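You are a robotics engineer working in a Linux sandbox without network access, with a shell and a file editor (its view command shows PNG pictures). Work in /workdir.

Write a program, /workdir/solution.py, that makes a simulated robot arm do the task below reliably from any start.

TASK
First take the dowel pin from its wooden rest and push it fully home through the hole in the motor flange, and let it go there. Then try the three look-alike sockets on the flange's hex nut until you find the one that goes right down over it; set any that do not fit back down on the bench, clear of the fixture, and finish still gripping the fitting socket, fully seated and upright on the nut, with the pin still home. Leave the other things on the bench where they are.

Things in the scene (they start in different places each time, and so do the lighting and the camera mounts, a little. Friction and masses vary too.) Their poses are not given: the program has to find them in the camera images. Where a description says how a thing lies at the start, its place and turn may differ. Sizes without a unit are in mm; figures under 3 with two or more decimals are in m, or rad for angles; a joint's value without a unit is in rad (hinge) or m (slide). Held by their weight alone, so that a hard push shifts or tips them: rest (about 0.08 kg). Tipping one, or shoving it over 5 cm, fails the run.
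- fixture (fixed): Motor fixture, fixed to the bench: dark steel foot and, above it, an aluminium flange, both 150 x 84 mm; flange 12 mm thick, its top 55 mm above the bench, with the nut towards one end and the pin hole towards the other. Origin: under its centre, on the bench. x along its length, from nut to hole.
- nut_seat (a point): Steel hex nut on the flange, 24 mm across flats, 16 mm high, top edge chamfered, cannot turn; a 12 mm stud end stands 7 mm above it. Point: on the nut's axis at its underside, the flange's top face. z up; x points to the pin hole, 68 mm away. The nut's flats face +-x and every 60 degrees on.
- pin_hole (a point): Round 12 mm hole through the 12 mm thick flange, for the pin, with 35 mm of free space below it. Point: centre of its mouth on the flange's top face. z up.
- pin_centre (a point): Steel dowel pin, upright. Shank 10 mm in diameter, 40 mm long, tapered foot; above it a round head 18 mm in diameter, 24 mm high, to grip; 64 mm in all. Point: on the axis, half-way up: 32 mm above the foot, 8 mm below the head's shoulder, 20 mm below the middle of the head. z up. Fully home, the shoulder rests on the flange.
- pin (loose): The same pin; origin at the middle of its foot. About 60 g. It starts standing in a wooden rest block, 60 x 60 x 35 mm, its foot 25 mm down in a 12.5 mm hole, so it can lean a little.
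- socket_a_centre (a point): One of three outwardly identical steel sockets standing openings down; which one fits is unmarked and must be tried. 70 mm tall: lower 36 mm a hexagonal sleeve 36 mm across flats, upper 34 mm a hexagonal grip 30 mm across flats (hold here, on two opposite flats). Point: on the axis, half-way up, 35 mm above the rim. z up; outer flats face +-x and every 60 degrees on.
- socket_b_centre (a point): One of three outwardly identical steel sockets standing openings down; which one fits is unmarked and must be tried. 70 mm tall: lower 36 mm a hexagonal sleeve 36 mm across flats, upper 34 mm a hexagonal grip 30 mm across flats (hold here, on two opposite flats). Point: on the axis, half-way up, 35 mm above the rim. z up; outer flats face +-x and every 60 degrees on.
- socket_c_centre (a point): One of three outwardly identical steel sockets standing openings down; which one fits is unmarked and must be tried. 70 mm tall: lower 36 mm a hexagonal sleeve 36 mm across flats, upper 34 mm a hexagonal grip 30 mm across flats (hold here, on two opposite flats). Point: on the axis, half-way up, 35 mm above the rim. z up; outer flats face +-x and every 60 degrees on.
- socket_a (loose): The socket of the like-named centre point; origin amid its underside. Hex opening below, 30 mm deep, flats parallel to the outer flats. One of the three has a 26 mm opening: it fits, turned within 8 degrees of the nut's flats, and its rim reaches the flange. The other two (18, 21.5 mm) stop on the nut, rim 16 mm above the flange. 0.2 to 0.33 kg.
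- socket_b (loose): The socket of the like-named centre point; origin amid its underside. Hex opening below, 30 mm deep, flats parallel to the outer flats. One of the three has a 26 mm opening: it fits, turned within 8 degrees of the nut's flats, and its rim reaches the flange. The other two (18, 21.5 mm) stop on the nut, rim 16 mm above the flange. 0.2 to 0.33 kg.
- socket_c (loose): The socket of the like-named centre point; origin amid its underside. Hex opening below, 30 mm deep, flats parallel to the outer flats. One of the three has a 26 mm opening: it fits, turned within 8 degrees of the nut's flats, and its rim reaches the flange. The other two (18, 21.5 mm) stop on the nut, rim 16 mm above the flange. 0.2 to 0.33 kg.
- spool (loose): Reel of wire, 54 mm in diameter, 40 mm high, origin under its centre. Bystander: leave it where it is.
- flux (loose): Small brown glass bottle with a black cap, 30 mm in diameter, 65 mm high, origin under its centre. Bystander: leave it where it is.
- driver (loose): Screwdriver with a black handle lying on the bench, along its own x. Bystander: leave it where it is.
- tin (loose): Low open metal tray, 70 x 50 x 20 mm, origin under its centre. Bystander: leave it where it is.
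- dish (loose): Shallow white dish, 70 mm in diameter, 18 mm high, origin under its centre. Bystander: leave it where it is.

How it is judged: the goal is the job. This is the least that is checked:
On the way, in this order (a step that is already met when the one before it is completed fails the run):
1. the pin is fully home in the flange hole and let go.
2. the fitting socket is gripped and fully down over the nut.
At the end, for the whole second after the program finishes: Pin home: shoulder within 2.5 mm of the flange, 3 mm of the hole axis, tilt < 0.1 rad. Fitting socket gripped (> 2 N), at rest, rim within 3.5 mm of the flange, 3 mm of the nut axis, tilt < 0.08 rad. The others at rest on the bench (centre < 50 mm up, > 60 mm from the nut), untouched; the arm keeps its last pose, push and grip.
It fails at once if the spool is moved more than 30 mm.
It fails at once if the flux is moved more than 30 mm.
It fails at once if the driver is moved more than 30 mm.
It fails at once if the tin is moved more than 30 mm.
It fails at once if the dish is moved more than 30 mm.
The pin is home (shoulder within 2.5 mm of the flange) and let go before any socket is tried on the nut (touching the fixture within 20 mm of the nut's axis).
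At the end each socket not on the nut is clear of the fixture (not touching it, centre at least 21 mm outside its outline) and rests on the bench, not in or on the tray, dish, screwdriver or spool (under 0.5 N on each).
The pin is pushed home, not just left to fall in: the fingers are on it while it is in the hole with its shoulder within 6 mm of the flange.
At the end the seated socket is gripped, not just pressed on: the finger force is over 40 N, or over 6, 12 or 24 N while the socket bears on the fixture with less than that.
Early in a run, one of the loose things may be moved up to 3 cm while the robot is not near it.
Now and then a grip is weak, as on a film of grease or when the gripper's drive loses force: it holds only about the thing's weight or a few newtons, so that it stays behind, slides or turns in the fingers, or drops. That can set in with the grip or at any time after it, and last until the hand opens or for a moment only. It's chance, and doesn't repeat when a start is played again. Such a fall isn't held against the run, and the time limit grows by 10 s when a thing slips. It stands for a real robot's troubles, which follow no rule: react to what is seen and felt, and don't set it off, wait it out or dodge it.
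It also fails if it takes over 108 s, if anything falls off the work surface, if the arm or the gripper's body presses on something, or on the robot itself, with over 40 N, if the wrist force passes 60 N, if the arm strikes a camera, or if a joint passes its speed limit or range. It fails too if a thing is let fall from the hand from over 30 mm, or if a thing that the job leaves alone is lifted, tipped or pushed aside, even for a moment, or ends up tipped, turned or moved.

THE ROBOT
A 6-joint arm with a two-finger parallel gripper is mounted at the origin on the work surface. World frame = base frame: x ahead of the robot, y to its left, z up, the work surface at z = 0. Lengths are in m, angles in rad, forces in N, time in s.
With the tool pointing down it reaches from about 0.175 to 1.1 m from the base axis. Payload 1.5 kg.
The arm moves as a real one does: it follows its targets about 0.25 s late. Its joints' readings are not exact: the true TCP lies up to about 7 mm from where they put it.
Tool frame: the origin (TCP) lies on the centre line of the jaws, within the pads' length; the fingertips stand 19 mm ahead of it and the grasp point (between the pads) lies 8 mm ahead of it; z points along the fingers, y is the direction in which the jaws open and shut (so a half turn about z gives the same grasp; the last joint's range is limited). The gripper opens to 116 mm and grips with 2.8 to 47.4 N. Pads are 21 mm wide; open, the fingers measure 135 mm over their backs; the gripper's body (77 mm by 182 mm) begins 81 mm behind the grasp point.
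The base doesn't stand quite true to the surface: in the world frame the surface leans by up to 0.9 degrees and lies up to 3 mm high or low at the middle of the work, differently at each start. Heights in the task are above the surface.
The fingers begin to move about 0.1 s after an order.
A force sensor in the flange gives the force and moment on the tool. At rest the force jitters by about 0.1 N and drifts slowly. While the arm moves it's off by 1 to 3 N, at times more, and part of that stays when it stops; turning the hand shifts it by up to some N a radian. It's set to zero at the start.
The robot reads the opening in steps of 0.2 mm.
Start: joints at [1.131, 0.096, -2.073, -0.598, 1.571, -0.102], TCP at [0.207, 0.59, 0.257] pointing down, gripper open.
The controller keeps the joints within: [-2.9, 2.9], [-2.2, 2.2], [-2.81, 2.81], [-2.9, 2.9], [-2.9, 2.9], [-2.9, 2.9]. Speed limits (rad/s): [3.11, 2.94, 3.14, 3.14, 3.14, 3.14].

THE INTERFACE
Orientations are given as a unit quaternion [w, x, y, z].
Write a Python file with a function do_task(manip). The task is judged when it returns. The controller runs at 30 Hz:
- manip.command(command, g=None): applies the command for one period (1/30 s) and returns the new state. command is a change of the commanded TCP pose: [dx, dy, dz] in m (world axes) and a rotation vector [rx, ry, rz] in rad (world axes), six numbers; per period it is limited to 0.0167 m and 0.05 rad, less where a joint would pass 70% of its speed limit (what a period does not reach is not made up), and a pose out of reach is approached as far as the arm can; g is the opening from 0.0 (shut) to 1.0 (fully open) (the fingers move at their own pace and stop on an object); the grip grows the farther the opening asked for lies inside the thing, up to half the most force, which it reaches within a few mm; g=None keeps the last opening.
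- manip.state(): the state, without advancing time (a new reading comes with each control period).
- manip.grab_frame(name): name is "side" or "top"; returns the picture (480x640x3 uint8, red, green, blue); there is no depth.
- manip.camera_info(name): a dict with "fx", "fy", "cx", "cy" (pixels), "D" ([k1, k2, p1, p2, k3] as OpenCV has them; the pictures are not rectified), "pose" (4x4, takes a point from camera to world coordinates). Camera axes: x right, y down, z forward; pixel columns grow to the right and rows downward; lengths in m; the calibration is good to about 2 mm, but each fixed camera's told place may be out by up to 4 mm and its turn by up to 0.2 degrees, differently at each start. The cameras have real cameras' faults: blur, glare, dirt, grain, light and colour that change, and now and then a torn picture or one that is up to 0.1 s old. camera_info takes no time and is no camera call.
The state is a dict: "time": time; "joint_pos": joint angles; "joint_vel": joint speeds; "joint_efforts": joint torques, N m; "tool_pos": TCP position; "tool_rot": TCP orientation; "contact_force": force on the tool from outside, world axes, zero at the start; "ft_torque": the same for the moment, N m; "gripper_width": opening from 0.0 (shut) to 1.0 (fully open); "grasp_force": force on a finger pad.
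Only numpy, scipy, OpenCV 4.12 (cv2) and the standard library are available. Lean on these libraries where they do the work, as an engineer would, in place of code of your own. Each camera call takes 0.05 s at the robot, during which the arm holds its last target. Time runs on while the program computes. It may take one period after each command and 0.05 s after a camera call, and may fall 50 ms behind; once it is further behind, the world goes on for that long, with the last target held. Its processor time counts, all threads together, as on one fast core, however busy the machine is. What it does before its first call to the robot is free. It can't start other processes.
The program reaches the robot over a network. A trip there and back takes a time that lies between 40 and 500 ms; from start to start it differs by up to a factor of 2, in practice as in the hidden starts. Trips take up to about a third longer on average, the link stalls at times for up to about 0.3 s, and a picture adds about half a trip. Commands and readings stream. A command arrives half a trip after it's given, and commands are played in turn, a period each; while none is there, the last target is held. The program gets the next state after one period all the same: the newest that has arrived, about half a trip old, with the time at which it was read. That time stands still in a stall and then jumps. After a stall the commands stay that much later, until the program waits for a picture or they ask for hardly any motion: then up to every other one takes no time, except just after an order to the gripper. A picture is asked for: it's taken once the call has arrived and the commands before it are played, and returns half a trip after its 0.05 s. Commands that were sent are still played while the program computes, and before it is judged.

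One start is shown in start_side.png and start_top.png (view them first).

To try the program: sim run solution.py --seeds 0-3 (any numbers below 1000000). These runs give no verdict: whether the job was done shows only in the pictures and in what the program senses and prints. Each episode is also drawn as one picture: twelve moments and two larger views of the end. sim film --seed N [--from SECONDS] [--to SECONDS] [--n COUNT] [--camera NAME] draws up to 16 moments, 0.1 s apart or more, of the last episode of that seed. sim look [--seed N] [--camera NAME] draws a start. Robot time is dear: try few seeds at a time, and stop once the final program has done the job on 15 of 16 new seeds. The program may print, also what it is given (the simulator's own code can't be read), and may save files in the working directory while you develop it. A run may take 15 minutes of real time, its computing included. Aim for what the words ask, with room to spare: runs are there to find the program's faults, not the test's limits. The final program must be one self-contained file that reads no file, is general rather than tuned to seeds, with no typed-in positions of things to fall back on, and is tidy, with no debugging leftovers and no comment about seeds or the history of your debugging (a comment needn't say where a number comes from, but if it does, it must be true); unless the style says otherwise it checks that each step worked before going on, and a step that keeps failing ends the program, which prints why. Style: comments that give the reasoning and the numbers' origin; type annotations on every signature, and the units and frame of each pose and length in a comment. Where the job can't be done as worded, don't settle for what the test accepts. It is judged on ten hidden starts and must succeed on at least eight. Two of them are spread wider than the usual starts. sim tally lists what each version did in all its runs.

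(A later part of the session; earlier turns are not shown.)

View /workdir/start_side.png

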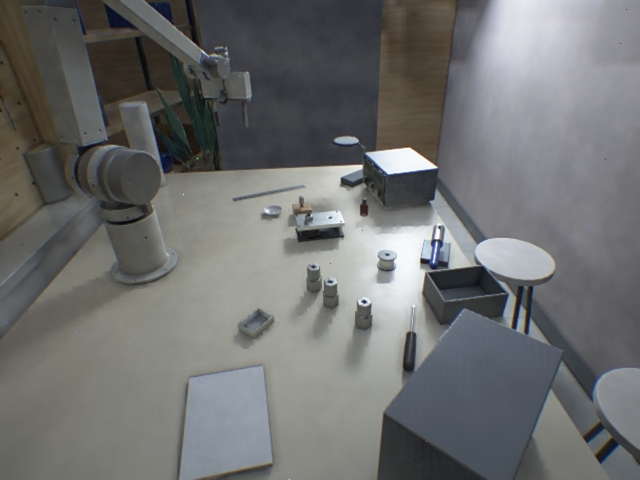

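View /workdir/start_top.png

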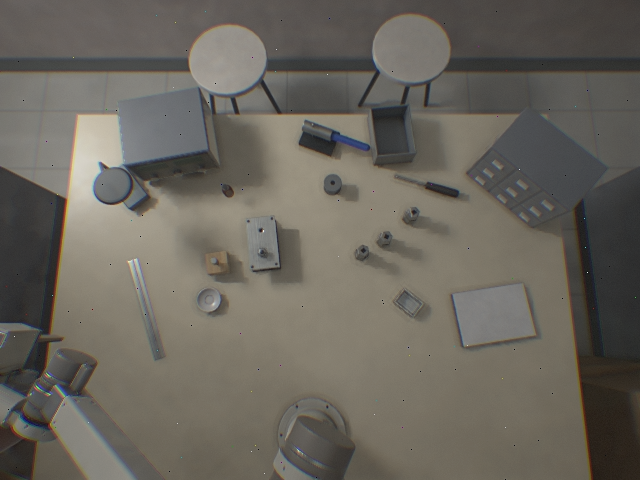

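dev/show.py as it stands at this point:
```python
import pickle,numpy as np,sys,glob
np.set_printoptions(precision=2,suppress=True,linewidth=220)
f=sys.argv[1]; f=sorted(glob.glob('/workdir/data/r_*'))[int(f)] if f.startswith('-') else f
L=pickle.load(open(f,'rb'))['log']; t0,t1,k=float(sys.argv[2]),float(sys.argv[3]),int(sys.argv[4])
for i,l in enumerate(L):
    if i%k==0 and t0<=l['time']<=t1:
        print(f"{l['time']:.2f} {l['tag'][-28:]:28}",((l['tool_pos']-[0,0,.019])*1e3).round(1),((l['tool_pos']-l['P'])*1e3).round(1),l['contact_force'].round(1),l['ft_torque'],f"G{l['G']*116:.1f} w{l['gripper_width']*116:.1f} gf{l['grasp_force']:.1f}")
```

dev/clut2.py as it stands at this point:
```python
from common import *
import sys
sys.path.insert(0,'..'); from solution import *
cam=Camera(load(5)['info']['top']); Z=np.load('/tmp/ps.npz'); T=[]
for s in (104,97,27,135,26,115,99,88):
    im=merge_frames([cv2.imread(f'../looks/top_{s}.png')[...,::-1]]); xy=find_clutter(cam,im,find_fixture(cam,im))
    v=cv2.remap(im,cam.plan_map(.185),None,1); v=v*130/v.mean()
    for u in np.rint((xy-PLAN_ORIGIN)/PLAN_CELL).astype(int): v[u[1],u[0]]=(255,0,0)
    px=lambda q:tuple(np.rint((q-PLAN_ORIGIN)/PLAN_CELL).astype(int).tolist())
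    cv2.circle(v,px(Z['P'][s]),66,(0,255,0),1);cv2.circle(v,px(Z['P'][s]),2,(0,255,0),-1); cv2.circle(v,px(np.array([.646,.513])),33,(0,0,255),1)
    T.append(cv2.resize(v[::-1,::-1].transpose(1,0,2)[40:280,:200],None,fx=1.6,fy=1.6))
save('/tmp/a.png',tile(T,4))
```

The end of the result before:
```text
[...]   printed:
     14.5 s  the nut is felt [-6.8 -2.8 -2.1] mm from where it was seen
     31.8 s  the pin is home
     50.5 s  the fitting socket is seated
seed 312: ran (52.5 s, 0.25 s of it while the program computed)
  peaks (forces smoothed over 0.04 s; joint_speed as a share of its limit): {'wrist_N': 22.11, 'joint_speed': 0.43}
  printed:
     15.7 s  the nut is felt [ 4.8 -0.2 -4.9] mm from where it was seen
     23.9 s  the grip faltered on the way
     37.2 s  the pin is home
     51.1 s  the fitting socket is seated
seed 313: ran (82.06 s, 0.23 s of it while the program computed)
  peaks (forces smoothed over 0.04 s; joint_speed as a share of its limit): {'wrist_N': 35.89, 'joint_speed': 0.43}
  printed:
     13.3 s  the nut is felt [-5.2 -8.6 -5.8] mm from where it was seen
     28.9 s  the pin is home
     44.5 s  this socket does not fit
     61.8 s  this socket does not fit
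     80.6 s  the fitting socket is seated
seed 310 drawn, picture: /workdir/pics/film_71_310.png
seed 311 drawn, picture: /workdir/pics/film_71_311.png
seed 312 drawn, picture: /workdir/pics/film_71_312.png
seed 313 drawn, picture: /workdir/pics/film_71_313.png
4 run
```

```bash
cd /workdir; sim run solution.py --seeds 314-317; cat > dev/ends.py <<'E'
import cv2,numpy as np,sys,glob,os
T=[]
for s in sys.argv[1:]:
    im=cv2.imread(max(glob.glob(f'/workdir/pics/film_*_{s}.png'),key=os.path.getmtime))
    t=cv2.resize(im[675+130:675+370,600+190:600+430],None,fx=1.35,fy=1.35,interpolation=cv2.INTER_CUBIC); cv2.putText(t,s,(4,18),0,.6,(0,255,255),2); T.append(t)
while len(T)%4: T.append(T[0]*0)
cv2.imwrite('/tmp/a.png',np.vstack([np.hstack(T[i:i+4]) for i in range(0,len(T),4)]))
E
python3 dev/ends.py 310 311 312 313 314 315 316 317
```

View /tmp/a.png

```text
seed 314: ran (72.75 s, 0.26 s of it while the program computed)
  peaks (forces smoothed over 0.04 s; joint_speed as a share of its limit): {'wrist_N': 33.41, 'joint_speed': 0.57}
  printed:
     16.3 s  the nut is felt [-0.3 -2.7 -4.4] mm from where it was seen
     40.4 s  the pin is home
     52.8 s  this socket does not fit
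     71.3 s  the fitting socket is seated
seed 315: ran (67.82 s, 0.23 s of it while the program computed)
  peaks (forces smoothed over 0.04 s; joint_speed as a share of its limit): {'wrist_N': 36.49, 'joint_speed': 0.43}
  printed:
     17.1 s  the nut is felt [ 0.3 -1.8 -1.6] mm from where it was seen
     24.7 s  the grip faltered on the way
     38.7 s  the pin is home
     48.2 s  the socket slipped
     66.3 s  the fitting socket is seated
seed 316: ran (99.62 s, 0.23 s of it while the program computed)
  peaks (forces smoothed over 0.04 s; joint_speed as a share of its limit): {'wrist_N': 37.87, 'joint_speed': 0.52}
  printed:
     18.2 s  the nut is felt [ 0.9 -1.8 -1.9] mm from where it was seen
     36.7 s  the pin is home
     50.7 s  this socket does not fit
     68.4 s  this socket does not fit
     80.0 s  the grip turned weak
     98.1 s  the fitting socket is seated
seed 317: ran (96.17 s, 0.24 s of it while the program computed)
  peaks (forces smoothed over 0.04 s; joint_speed as a share of its limit): {'wrist_N': 21.88, 'joint_speed': 0.43}
  printed:
     18.4 s  the nut is felt [-2.3 -0.9 -7.1] mm from where it was seen
     36.1 s  the pin is home
     48.9 s  this socket does not fit
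     71.1 s  this socket does not fit
     94.7 s  the fitting socket is seated
seed 314 drawn, picture: /workdir/pics/film_75_314.png
seed 315 drawn, picture: /workdir/pics/film_75_315.png
seed 316 drawn, picture: /workdir/pics/film_75_316.png
seed 317 drawn, picture: /workdir/pics/film_75_317.png
4 run
```

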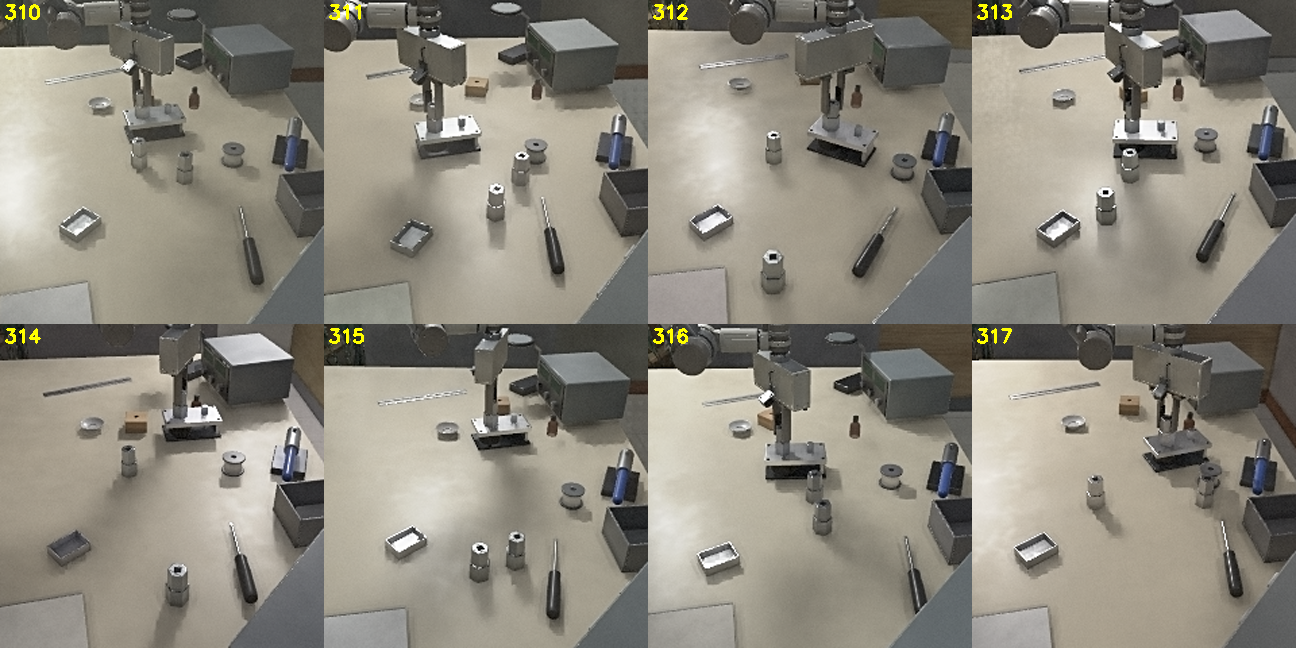

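```bash
cd /workdir; p=$(sim film --seed 315 --from 45 --to 57 --n 16 --camera side | sed 's/picture: //'); python3 - $p <<'E'
import cv2,numpy as np,sys
im=cv2.imread(sys.argv[1]); T=[]
for i in range(16):
    t=im[i//4*225:(i//4+1)*225,i%4*300:(i%4+1)*300]
    c=cv2.resize(t[60:185,110:210],None,fx=1.6,fy=1.6,interpolation=cv2.INTER_CUBIC); c[:12,:60]=t[:12,:60]; T.append(c)
cv2.imwrite('/tmp/a.png',np.vstack([np.hstack(T[:8]),np.hstack(T[8:])]))
E
sim tally | tail -4
```

View /tmp/a.png

```text
version 15, solution.py: 4 runs, on seeds 300-303; peak wrist force 38 N, highest fall 38 mm, largest shift of a thing to be left alone 1 mm
version 16, dev/injectC.py: 1 runs, on seeds 301; peak wrist force 41 N, highest fall 0 mm, largest shift of a thing to be left alone 0 mm
version 17, dev/injectC.py: 1 runs, on seeds 200; peak wrist force 32 N, highest fall 4 mm, largest shift of a thing to be left alone 0 mm
version 18, solution.py as it stands: 8 runs, on seeds 310-317; peak wrist force 38 N, highest fall 0 mm, largest shift of a thing to be left alone 2 mm
```

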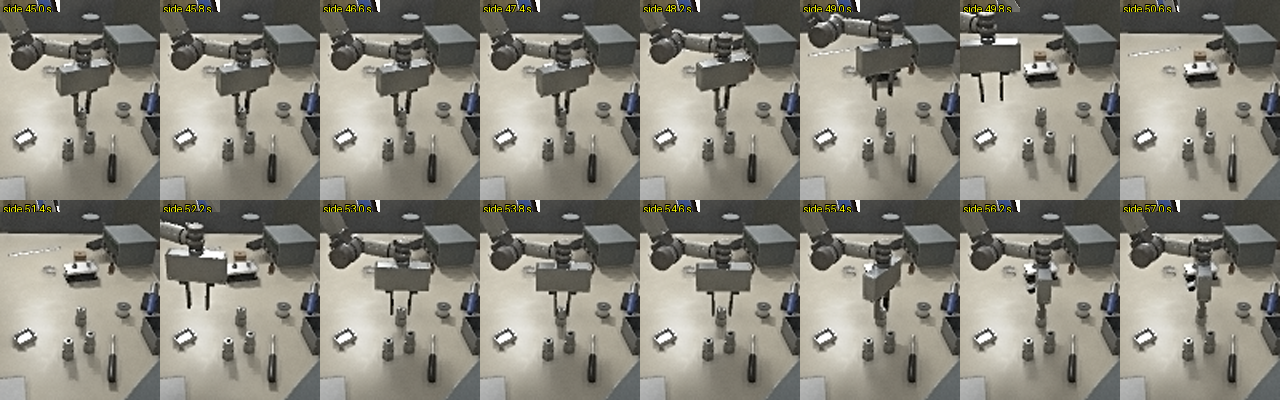

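```bash
cd /workdir; sim run solution.py --seeds 318-321
```

```text
seed 318: ran (54.81 s, 0.23 s of it while the program computed)
  peaks (forces smoothed over 0.04 s; joint_speed as a share of its limit): {'wrist_N': 25.69, 'joint_speed': 0.48}
  printed:
     25.0 s  the nut is felt [ 0.9 -3.7 -5.1] mm from where it was seen
     32.7 s  the grip faltered on the way
    Stopped: the arm does not go down
seed 319: ran (54.73 s, 0.23 s of it while the program computed)
  peaks (forces smoothed over 0.04 s; joint_speed as a share of its limit): {'wrist_N': 32.67, 'joint_speed': 0.44}
  printed:
     15.4 s  the nut is felt [ 0.8 -6.8 -3.4] mm from where it was seen
     32.4 s  the pin is home
     53.3 s  the fitting socket is seated
seed 320: ran (85.72 s, 0.23 s of it while the program computed)
  peaks (forces smoothed over 0.04 s; joint_speed as a share of its limit): {'wrist_N': 33.2, 'joint_speed': 0.55}
  printed:
     16.6 s  the nut is felt [-0.2 -4.5 -4.6] mm from where it was seen
     34.1 s  the pin is home
     47.2 s  this socket does not fit
     64.5 s  this socket does not fit
     84.3 s  the fitting socket is seated
seed 321: ran (71.28 s, 0.23 s of it while the program computed)
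  peaks (forces smoothed over 0.04 s; joint_speed as a share of its limit): {'wrist_N': 27.93, 'joint_speed': 0.46}
  printed:
     16.8 s  the nut is felt [-1.  -5.9 -0.7] mm from where it was seen
     35.5 s  the pin is home
     48.9 s  this socket does not fit
     69.8 s  the fitting socket is seated
seed 318 drawn, picture: /workdir/pics/film_79_318.png
seed 319 drawn, picture: /workdir/pics/film_79_319.png
seed 320 drawn, picture: /workdir/pics/film_79_320.png
seed 321 drawn, picture: /workdir/pics/film_79_321.png
4 run
```

```bash
cd /workdir; cp dev/logged.py dev/injectD.py; cat >> dev/injectD.py <<'E'
_cmd=_M.command
def _fake(s,c,g=None):
    st=dict(_cmd(s,c,g)); names=[]; f=_sys._getframe(1)
    while f: names.append(f.f_code.co_name); f=f.f_back
    if 'enter_hole' in names: st['grasp_force']=10.
    if 'seat_socket' in names: raise Failure('end of probe')
    return st
_M.command=_fake
E
sim run dev/injectD.py --seeds 318; python3 dev/show.py -1 3 17 10 | cut -c1-140;  python3 dev/show.py -1 28 60 15 | cut -c1-140
```

```text
seed 318: ran (64.69 s, 0.51 s of it while the program computed)
  peaks (forces smoothed over 0.04 s; joint_speed as a share of its limit): {'wrist_N': 18.4, 'joint_speed': 0.53}
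  printed:
     25.0 s  the nut is felt [ 1.  -3.7 -5. ] mm from where it was seen
     31.4 s  the pin slipped
     42.6 s  the grip faltered on the way
    Stopped: the arm does not go down
seed 318 drawn, picture: /workdir/pics/film_80_318.png
1 run
3.13 settle.wait.step             [521.6 116.2  67.4] [-1.3  1.   4.4] [-4.  -0.6 -0.5] [ 0.   -0.03  0.03] G56.0 w56.0 gf0.0
3.47 feel_fixture.wait.step       [522.2 115.7  64.2] [-0.7  0.5  1.2] [-4.5 -0.1  0.2] [ 0.   -0.03  0.04] G56.0 w56.0 gf0.0
3.80 feel_fixture.feel_down.step  [522.  115.5  63.2] [-1.9  0.7  0.6] [-4.  -0.4  0.1] [-0.01 -0.04  0.04] G56.0 w56.0 gf0.0
4.13 feel_fixture.feel_down.step  [523.5 115.4  63.5] [-0.4  0.7  1.4] [-4.2  0.  -0.1] [-0.01 -0.03  0.04] G56.0 w56.0 gf0.0
4.47 feel_fixture.feel_down.step  [523.9 115.2  62.8] [0.2 0.4 1.5] [-4.2 -0.2 -0. ] [-0.01 -0.02  0.04] G56.0 w56.0 gf0.0
4.79 feel_fixture.feel_down.step  [524.2 115.2  62.4] [0.7 0.4 1.5] [-4.1 -0.3 -0. ] [-0.01 -0.02  0.05] G56.0 w56.0 gf0.0
5.13 feel_fixture.feel_down.step  [524.3 115.2  62.1] [1.1 0.5 1.5] [-4.2 -0.2 -0. ] [-0.01 -0.02  0.04] G56.0 w56.0 gf0.0
5.47 feel_fixture.feel_down.step  [524.4 115.2  62. ] [1.5 0.5 1.6] [-4.2 -0.3 -0.2] [ 0.   -0.02  0.04] G56.0 w56.0 gf0.0
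5.80 feel_fixture.feel_down.step  [524.6 115.2  62.1] [2.  0.5 1.6] [-4.3  0.1  0. ] [ 0.   -0.04  0.05] G56.0 w56.0 gf0.0
6.13 feel_fixture.feel_down.step  [524.  115.1  61.8] [1.8 0.5 1.3] [-4.1 -0.   0.2] [ 0.   -0.03  0.04] G56.0 w56.0 gf0.0
6.47 feel_fixture.feel_down.step  [522.4 115.   60.8] [0.1 0.3 1.5] [-3.9 -0.   0.1] [-0.01 -0.03  0.04] G56.0 w56.0 gf0.0
6.80 feel_fixture.feel_down.step  [522.8 115.   61.2] [0.5 0.3 1.6] [-3.8 -0.  -0. ] [-0.01 -0.02  0.04] G56.0 w56.0 gf0.0
7.12 feel_fixture.feel_down.step  [522.5 115.   60.4] [0.2 0.2 1.6] [-4.1 -0.2 -0.1] [-0.01 -0.03  0.03] G56.0 w56.0 gf0.0
7.46 feel_fixture.feel_down.step  [522.5 115.   59.7] [0.1 0.2 1.5] [-4.1 -0.5 -0.3] [ 0.   -0.03  0.05] G56.0 w56.0 gf0.0
7.80 feel_fixture.feel_down.step  [522.4 115.   58.9] [-0.1  0.2  1.5] [-4.5 -0.4 -0.4] [-0.01 -0.04  0.03] G56.0 w56.0 gf0.0
8.13 feel_fixture.feel_down.step  [522.4 115.   58.2] [-0.2  0.1  1.5] [-4.3 -0.4 -0.4] [-0.01 -0.04  0.04] G56.0 w56.0 gf0.0
8.47 feel_fixture.feel_down.step  [522.4 115.   57.4] [-0.3  0.1  1.5] [-4.4 -0.5  0.2] [-0.   -0.03  0.04] G56.0 w56.0 gf0.0
8.80 feel_fixture.feel_down.step  [522.4 115.   56.5] [-0.4  0.1  1.5] [-4.  -0.4  0. ] [-0.01 -0.04  0.05] G56.0 w56.0 gf0.0
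9.12 feel_fixture.feel_down.step  [522.4 115.   55.6] [-0.5  0.   1.5] [-3.9 -0.5 -0.1] [ 0.   -0.03  0.05] G56.0 w56.0 gf0.0
9.47 feel_fixture.feel_down.step  [522.4 115.   54.7] [-0.6  0.   1.4] [-4.1 -0.1 -0.1] [ 0.01 -0.02  0.04] G56.0 w56.0 gf0.0
9.80 feel_fixture.feel_down.step  [522.4 115.   53.6] [-0.7 -0.   1.5] [-4.1 -0.2  0.2] [-0.01 -0.03  0.03] G56.0 w56.0 gf0.0
10.13 feel_fixture.feel_down.step  [522.4 115.   52.6] [-0.9 -0.1  1.5] [-3.9 -0.2  0. ] [-0.   -0.04  0.04] G56.0 w56.0 gf0.0
10.46 feel_fixture.feel_down.step  [523.5 115.1  52.2] [0.3 0.  1.4] [-4.  -0.2 -0.2] [-0.01 -0.04  0.04] G56.0 w56.0 gf0.0
10.80 feel_fixture.feel_down.step  [523.5 115.5  51.7] [0.4 0.5 1.5] [-4.5 -0.4 -0.1] [-0.01 -0.03  0.03] G56.0 w56.0 gf0.0
11.13 feel_fixture.feel_down.step  [523.5 115.7  51.2] [0.6 0.7 1.5] [-4.2 -0.5  0.2] [ 0.   -0.03  0.05] G56.0 w56.0 gf0.0
11.47 feel_fixture.feel_down.step  [523.6 115.7  50.8] [0.7 0.8 1.5] [-4.3 -0.4  0.3] [ 0.01 -0.03  0.04] G56.0 w56.0 gf0.0
11.80 feel_fixture.feel_down.step  [523.7 115.7  50.5] [1.  0.9 1.5] [-4.4 -0.5  0.2] [ 0.01 -0.03  0.04] G56.0 w56.0 gf0.0
12.13 feel_fixture.feel_down.step  [523.7 115.7  50.3] [1.2 1.1 1.6] [-4.4 -0.6  0. ] [-0.01 -0.04  0.05] G56.0 w56.0 gf0.0
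12.47 feel_fixture.feel_down.step  [523.8 115.7  50.3] [1.5 1.2 1.6] [-4.3 -0.3 -0.2] [-0.   -0.03  0.05] G56.0 w56.0 gf0.0
12.79 feel_fixture.feel_down.step  [523.3 115.7  50. ] [1.1 1.2 1.4] [-3.7  0.1  0.1] [-0.   -0.04  0.04] G56.0 w56.0 gf0.0
13.13 feel_fixture.feel_down.step  [523.1 115.6  50. ] [0.9 1.2 2. ] [-1.7  0.1  2. ] [-0.   -0.52  0.11] G56.0 w56.0 gf0.9
13.46 feel_fixture.wait.step       [523.1 115.5  49.9] [ 0.9  1.1 -4.8] [-11.2   4.5  17.2] [ 0.47  1.51 -0.18] G56.0 w55.9 gf8.6
13.80 feel_fixture.feel_nut.step   [521.  114.6  51.5] [-1.2  0.2 -3.2] [-3.9 -0.3 -0.1] [-0.01 -0.04  0.05] G49.0 w56.0 gf0.0
14.13 feel_fixture.feel_nut.step   [521.5 114.6  54.6] [-0.7  0.2 -0.1] [-4.  -0.2 -0.3] [-0.01 -0.04  0.04] G48.2 w49.6 gf0.0
14.47 feel_fixture.feel_nut.step   [521.4 114.6  54.9] [-0.7  0.2  0.2] [-4.2 -0.1 -0.3] [-0.01 -0.04  0.05] G44.4 w47.5 gf0.0
14.80 feel_fixture.feel_nut.step   [521.4 114.5  54.9] [-0.7  0.2  0.2] [-4.2 -0.3 -0.5] [-0.01 -0.04  0.05] G40.7 w43.7 gf0.0
15.13 feel_fixture.feel_nut.step   [521.4 114.5  54.9] [-0.7  0.2  0.2] [-4.  -0.4 -0. ] [-0.01 -0.04  0.04] G39.0 w40.8 gf0.0
15.46 feel_fixture.feel_nut.step   [521.4 114.5  54.9] [-0.7  0.2  0.2] [-4.1 -0.2 -0.4] [-0.01 -0.04  0.03] G36.4 w39.9 gf0.0
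15.79 feel_fixture.feel_nut.step   [522.5 114.6  55.6] [0.3 0.3 0.9] [-4.3 -0.3 -0.2] [-0.01 -0.04  0.04] G33.4 w36.7 gf0.0
16.13 feel_fixture.feel_nut.step   [522.5 114.6  55.6] [0.3 0.3 0.9] [-4.2 -0.3 -0.2] [-0.02 -0.04  0.03] G31.6 w34.6 gf0.0
16.46 feel_fixture.feel_nut.step   [522.5 114.6  55.6] [0.3 0.3 0.9] [-4.2 -0.2 -0.1] [-0.01 -0.03  0.05] G29.2 w32.5 gf0.0
16.80 feel_fixture.move.step       [522.6 114.2  55.6] [ 0.4 -0.2  0.9] [-2.8 -2.8 -1.7] [-0.58 -0.34  0.04] G56.0 w29.6 gf1.5
28.18 grip.wait.step               [414.3 240.4  52.5] [0.2 0.5 0.8] [ 0.1 -0.7 -0.3] [-0.   -0.01  0.01] G13.0 w21.5 gf0.0
28.68 rotate.move.step             [414.3 240.4  52.5] [0.2 0.5 0.8] [-0.1 -0.6 -0.3] [0. 0. 0.] G42.0 w28.3 gf0.0
29.17 rotate.move.step             [414.3 240.3  52.5] [0.2 0.4 0.8] [-0.8 -0.4  0.1] [ 0.01 -0.01  0.01] G42.0 w42.0 gf0.0
29.68 rotate.move.step             [414.3 240.3  52.5] [0.2 0.4 0.8] [-3.2 -0.7  0.3] [-0.01 -0.02  0.02] G42.0 w42.0 gf0.0
30.17 grip.wait.step               [414.3 240.3  52.5] [0.2 0.4 0.8] [-5.4  1.3  0.2] [-0.02 -0.04  0.03] G13.0 w42.0 gf0.0
30.68 grip.wait.step               [414.3 240.3  52.5] [0.2 0.4 0.8] [-5.8  0.7  0.5] [-0.08 -0.02  0.05] G13.0 w17.3 gf23.7
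31.18 take_pin.move.step           [414.2 240.2  53.4] [  0.1   0.4 -23.9] [-5.8  0.8 -0.8] [ 0.   -0.06  0.05] G13.0 w17.9 gf2.4
31.68 release.wait.step            [412.3 239.4  79.3] [-1.8 -0.4 -2.2] [-5.6  1.5 -1.1] [ 0.   -0.08  0.05] G42.0 w16.0 gf23.7
32.73 travel.move.step             [413.7 240.   83.6] [ -0.4   0.2 -47. ] [-5.6  0.9 -1.2] [-0.02 -0.04  0.05] G42.0 w42.0 gf0.0
33.23 travel.move.step             [401.8 247.6 146.4] [146.  -27.6   1.7] [-2.6  1.7  0.1] [-0.04 -0.17  0.04] G42.0 w42.0 gf0.0
33.72 settle.wait.step             [229.1 289.6 153.1] [39.8 -0.5  8.4] [-5.   0.5 -0.1] [0.01 0.06 0.03] G42.0 w42.0 gf0.0
35.35 travel.move.step             [189.7 290.4 145.4] [-98.2  22.6  24. ] [-4.5  0.5  0.6] [0.02 0.02 0.04] G42.0 w42.0 gf0.0
35.85 travel.move.step             [323.4 260.7 111.2] [-96.4  22.8  39.4] [-3.9  0.4 -1.2] [-0.   -0.03  0.05] G42.0 w42.0 gf0.0
36.87 grip.wait.step               [413.5 239.8  52.9] [-0.1  0.5  1.2] [-4.2 -0.2 -0.3] [-0.   -0.04  0.04] G13.0 w42.0 gf0.0
37.38 grip.wait.step               [413.8 239.7  52.5] [0.2 0.4 0.8] [-4.4 -0.6 -0.2] [-0.04 -0.03  0.04] G13.0 w17.3 gf23.7
37.88 rotate.move.step             [413.8 239.7  52.5] [0.2 0.4 0.8] [-4.5 -0.3 -0.1] [-0.01 -0.03  0.03] G42.0 w39.3 gf0.0
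38.38 rotate.move.step             [413.8 239.7  52.5] [0.2 0.4 0.8] [-5.8  0.1 -0.1] [-0.02 -0.05  0.05] G42.0 w42.0 gf0.0
38.88 rotate.move.step             [413.8 239.7  52.5] [0.2 0.4 0.8] [-7.1  2.4 -0.8] [-0.04 -0.05  0.05] G42.0 w42.0 gf0.0
39.37 grip.wait.step               [413.8 239.7  52.5] [0.2 0.4 0.8] [-6.2  4.6 -0.3] [-0.05 -0.04  0.02] G13.0 w42.0 gf0.0
39.88 take_pin.move.step           [413.8 239.7  52.5] [0.2 0.4 0.5] [-6.   5.1 -0.5] [-0.07  0.03  0.03] G13.0 w17.3 gf23.7
40.38 take_pin.move.step           [412.9 239.3  57.1] [ -0.7   0.  -23.9] [-6.   5.  -1.5] [-0.05 -0.02  0.03] G13.0 w17.3 gf23.7
40.88 travel.move.step             [414.3 239.9  82.3] [  0.7   0.6 -20.6] [-5.4  4.9 -1.1] [-0.05 -0.03  0.03] G13.0 w17.7 gf9.8
41.38 travel.move.step             [415.  239.3 122.4] [-38.2  35.6 -16.4] [-6.2  4.9 -1.3] [-0.02  0.    0.04] G13.0 w17.7 gf9.8
41.88 travel.move.step             [469.8 191.5 143.8] [-54.3  51.5   5.1] [-6.4  3.6 -0.3] [-0.04 -0.02  0.05] G13.0 w17.7 gf9.8
42.38 travel.move.step             [540.3 127.9 144.2] [-49.1  46.5   5.5] [-4.8  1.1 -0.6] [-0.03 -0.04  0.05] G13.0 w17.7 gf9.8
42.88 carry.move.step              [586.2  85.9 144.1] [ 0.3  1.4 16.3] [-3.7 -0.4 -0.8] [-0.02 -0.03  0.04] G13.0 w17.7 gf9.8
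43.37 goes_down.feel_down.step     [587.3  85.2 131.8] [1.4 0.6 1.6] [-4.  -0.5 -0.6] [-0.01 -0.04  0.04] G13.0 w17.7 gf9.8
43.88 goes_down.feel_down.step     [586.9  85.  131.4] [1.2 0.4 1.2] [-3.8 -0.6 -0.9] [-0.02 -0.03  0.03] G13.0 w17.7 gf9.8
44.38 goes_down.feel_down.step     [585.7  85.  130.5] [-0.1  0.2  1.5] [-4.  -0.2 -0.7] [ 0.   -0.03  0.04] G13.0 w17.7 gf9.8
44.87 goes_down.feel_down.step     [586.   85.  129.9] [-0.1  0.1  1.3] [-4.  -0.2 -0.9] [ 0.   -0.04  0.04] G13.0 w17.7 gf9.8
45.38 goes_down.feel_down.step     [586.   85.  128.9] [-0.2  0.   1.5] [-3.9  0.1 -0.9] [-0.02 -0.03  0.03] G13.0 w17.7 gf9.8
45.87 goes_down.feel_down.step     [586.3  85.  127.7] [-0.2 -0.1  1.5] [-4.3  0.2 -0.9] [-0.01 -0.03  0.02] G13.0 w17.7 gf9.8
46.37 goes_down.feel_down.step     [586.5  85.  126.6] [-0.  -0.2  1.5] [-3.9 -0.2 -0.6] [-0.01 -0.03  0.04] G13.0 w17.7 gf9.8
46.88 goes_down.feel_down.step     [586.7  85.  125.7] [ 0.2 -0.2  1.5] [-3.9 -0.3 -0.6] [-0.01 -0.03  0.03] G13.0 w17.7 gf9.8
47.38 goes_down.feel_down.step     [586.9  85.3 124.9] [ 0.5 -0.1  1.5] [-4.1 -0.5 -0.4] [ 0.   -0.02  0.04] G13.0 w17.7 gf9.8
47.88 goes_down.feel_down.step     [587.1  85.8 124.4] [0.7 0.6 1.5] [-4.2 -0.4 -0.6] [ 0.01 -0.05  0.04] G13.0 w17.7 gf9.8
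48.37 goes_down.feel_down.step     [587.1  85.8 124.1] [0.8 0.8 1.5] [-3.9 -0.6 -0.7] [-0.01 -0.05  0.05] G13.0 w17.7 gf9.8
48.87 goes_down.feel_down.step     [586.5  85.8 123. ] [0.2 0.9 1.5] [-4.  -0.1 -1. ] [-0.01 -0.03  0.06] G13.0 w17.7 gf9.8
49.38 goes_down.feel_down.step     [586.6  85.8 122.2] [0.3 1.1 1.5] [-4.2 -0.1 -0.8] [-0.   -0.03  0.04] G13.0 w17.7 gf9.8
49.87 goes_down.feel_down.step     [586.1  85.8 121.1] [-0.4  1.2  1.5] [-4.2  0.  -0.8] [-0.   -0.02  0.04] G13.0 w17.7 gf9.8
50.38 goes_down.feel_down.step     [586.4  85.2 120. ] [-0.1  0.7  1.5] [-4.5 -0.1 -0.6] [-0.01 -0.05  0.04] G13.0 w17.7 gf9.8
50.87 goes_down.feel_down.step     [586.7  84.9 119. ] [0.1 0.3 1.5] [-3.8 -0.2 -0.9] [-0.01 -0.04  0.04] G13.0 w17.7 gf9.8
51.37 goes_down.feel_down.step     [586.9  84.9 118.2] [0.4 0.2 1.5] [-4.   0.2 -0.9] [-0.01 -0.03  0.03] G13.0 w17.7 gf9.8
51.88 goes_down.feel_down.step     [587.1  84.9 117.6] [0.7 0.1 1.5] [-3.9 -0.2 -0.8] [-0.   -0.03  0.04] G13.0 w17.7 gf9.8
52.38 goes_down.feel_down.step     [586.4  84.9 116.5] [ 0.  -0.1  1.5] [-4.  -0.2 -0.7] [-0.   -0.04  0.03] G13.0 w17.7 gf9.8
52.88 goes_down.feel_down.step     [586.6  84.9 115.7] [ 0.2 -0.2  1.5] [-3.8 -0.2 -0.7] [ 0.   -0.02  0.04] G13.0 w17.7 gf9.8
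53.38 goes_down.feel_down.step     [586.8  84.8 115. ] [ 0.5 -0.4  1.5] [-4.2 -0.1 -0.9] [ 0.   -0.03  0.04] G13.0 w17.7 gf9.8
53.88 goes_down.feel_down.step     [586.1  85.7 113.8] [-0.2  0.4  1.3] [-3.9 -0.6 -0.7] [-0.02 -0.02  0.04] G13.0 w17.7 gf9.8
54.38 goes_down.feel_down.step     [586.4  85.7 112.8] [-0.1  0.6  1.5] [-4.1 -0.4 -0.6] [-0.   -0.03  0.04] G13.0 w17.7 gf9.8
54.88 goes_down.feel_down.step     [586.6  85.7 111.9] [0.  0.7 1.5] [-4.1 -0.5 -0.8] [ 0.   -0.04  0.03] G13.0 w17.7 gf9.8
55.38 goes_down.feel_down.step     [586.8  85.8 111. ] [0.2 0.9 1.5] [-4.4 -0.3 -0.6] [-0.01 -0.04  0.04] G13.0 w17.7 gf9.8
55.88 goes_down.feel_down.step     [587.   85.8 110.4] [0.5 1.  1.5] [-4.2 -0.2 -0.6] [-0.01 -0.02  0.03] G13.0 w17.7 gf9.8
56.38 goes_down.feel_down.step     [586.3  85.7 109.3] [-0.2  1.1  1.4] [-4.5 -0.1 -0.7] [-0.   -0.03  0.04] G13.0 w17.7 gf9.8
56.88 goes_down.feel_down.step     [586.5  85.7 108.5] [-0.   1.2  1.5] [-4.3 -0.2 -0.6] [-0.01 -0.04  0.04] G13.0 w17.7 gf9.8
57.38 goes_down.feel_down.step     [586.8  84.8 107.6] [0.3 0.2 1.5] [-4.4  0.1 -0.9] [-0.01 -0.03  0.04] G13.0 w17.7 gf9.8
57.88 goes_down.feel_down.step     [587.   84.8 106.9] [0.5 0.1 1.5] [-4.1 -0.2 -0.7] [-0.   -0.03  0.03] G13.0 w17.7 gf9.8
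58.38 goes_down.feel_down.step     [586.4  84.8 105.8] [-0.1 -0.1  1.5] [-3.9 -0.5 -0.5] [-0.   -0.03  0.03] G13.0 w17.7 gf9.8
58.88 goes_down.feel_down.step     [586.6  84.8 104.7] [ 0.1 -0.2  1.5] [-3.8 -0.2 -0.6] [-0.01 -0.04  0.03] G13.0 w17.7 gf9.8
59.38 goes_down.feel_down.step     [586.8  84.8 103.8] [ 0.2 -0.4  1.5] [-3.9 -0.1 -0.4] [-0.02 -0.03  0.03] G13.0 w17.7 gf9.8
59.88 goes_down.feel_down.step     [586.9  84.8 102.9] [ 0.5 -0.5  1.5] [-3.4 -0.4 -0.6] [-0.01 -0.04  0.04] G13.0 w17.7 gf9.8
```

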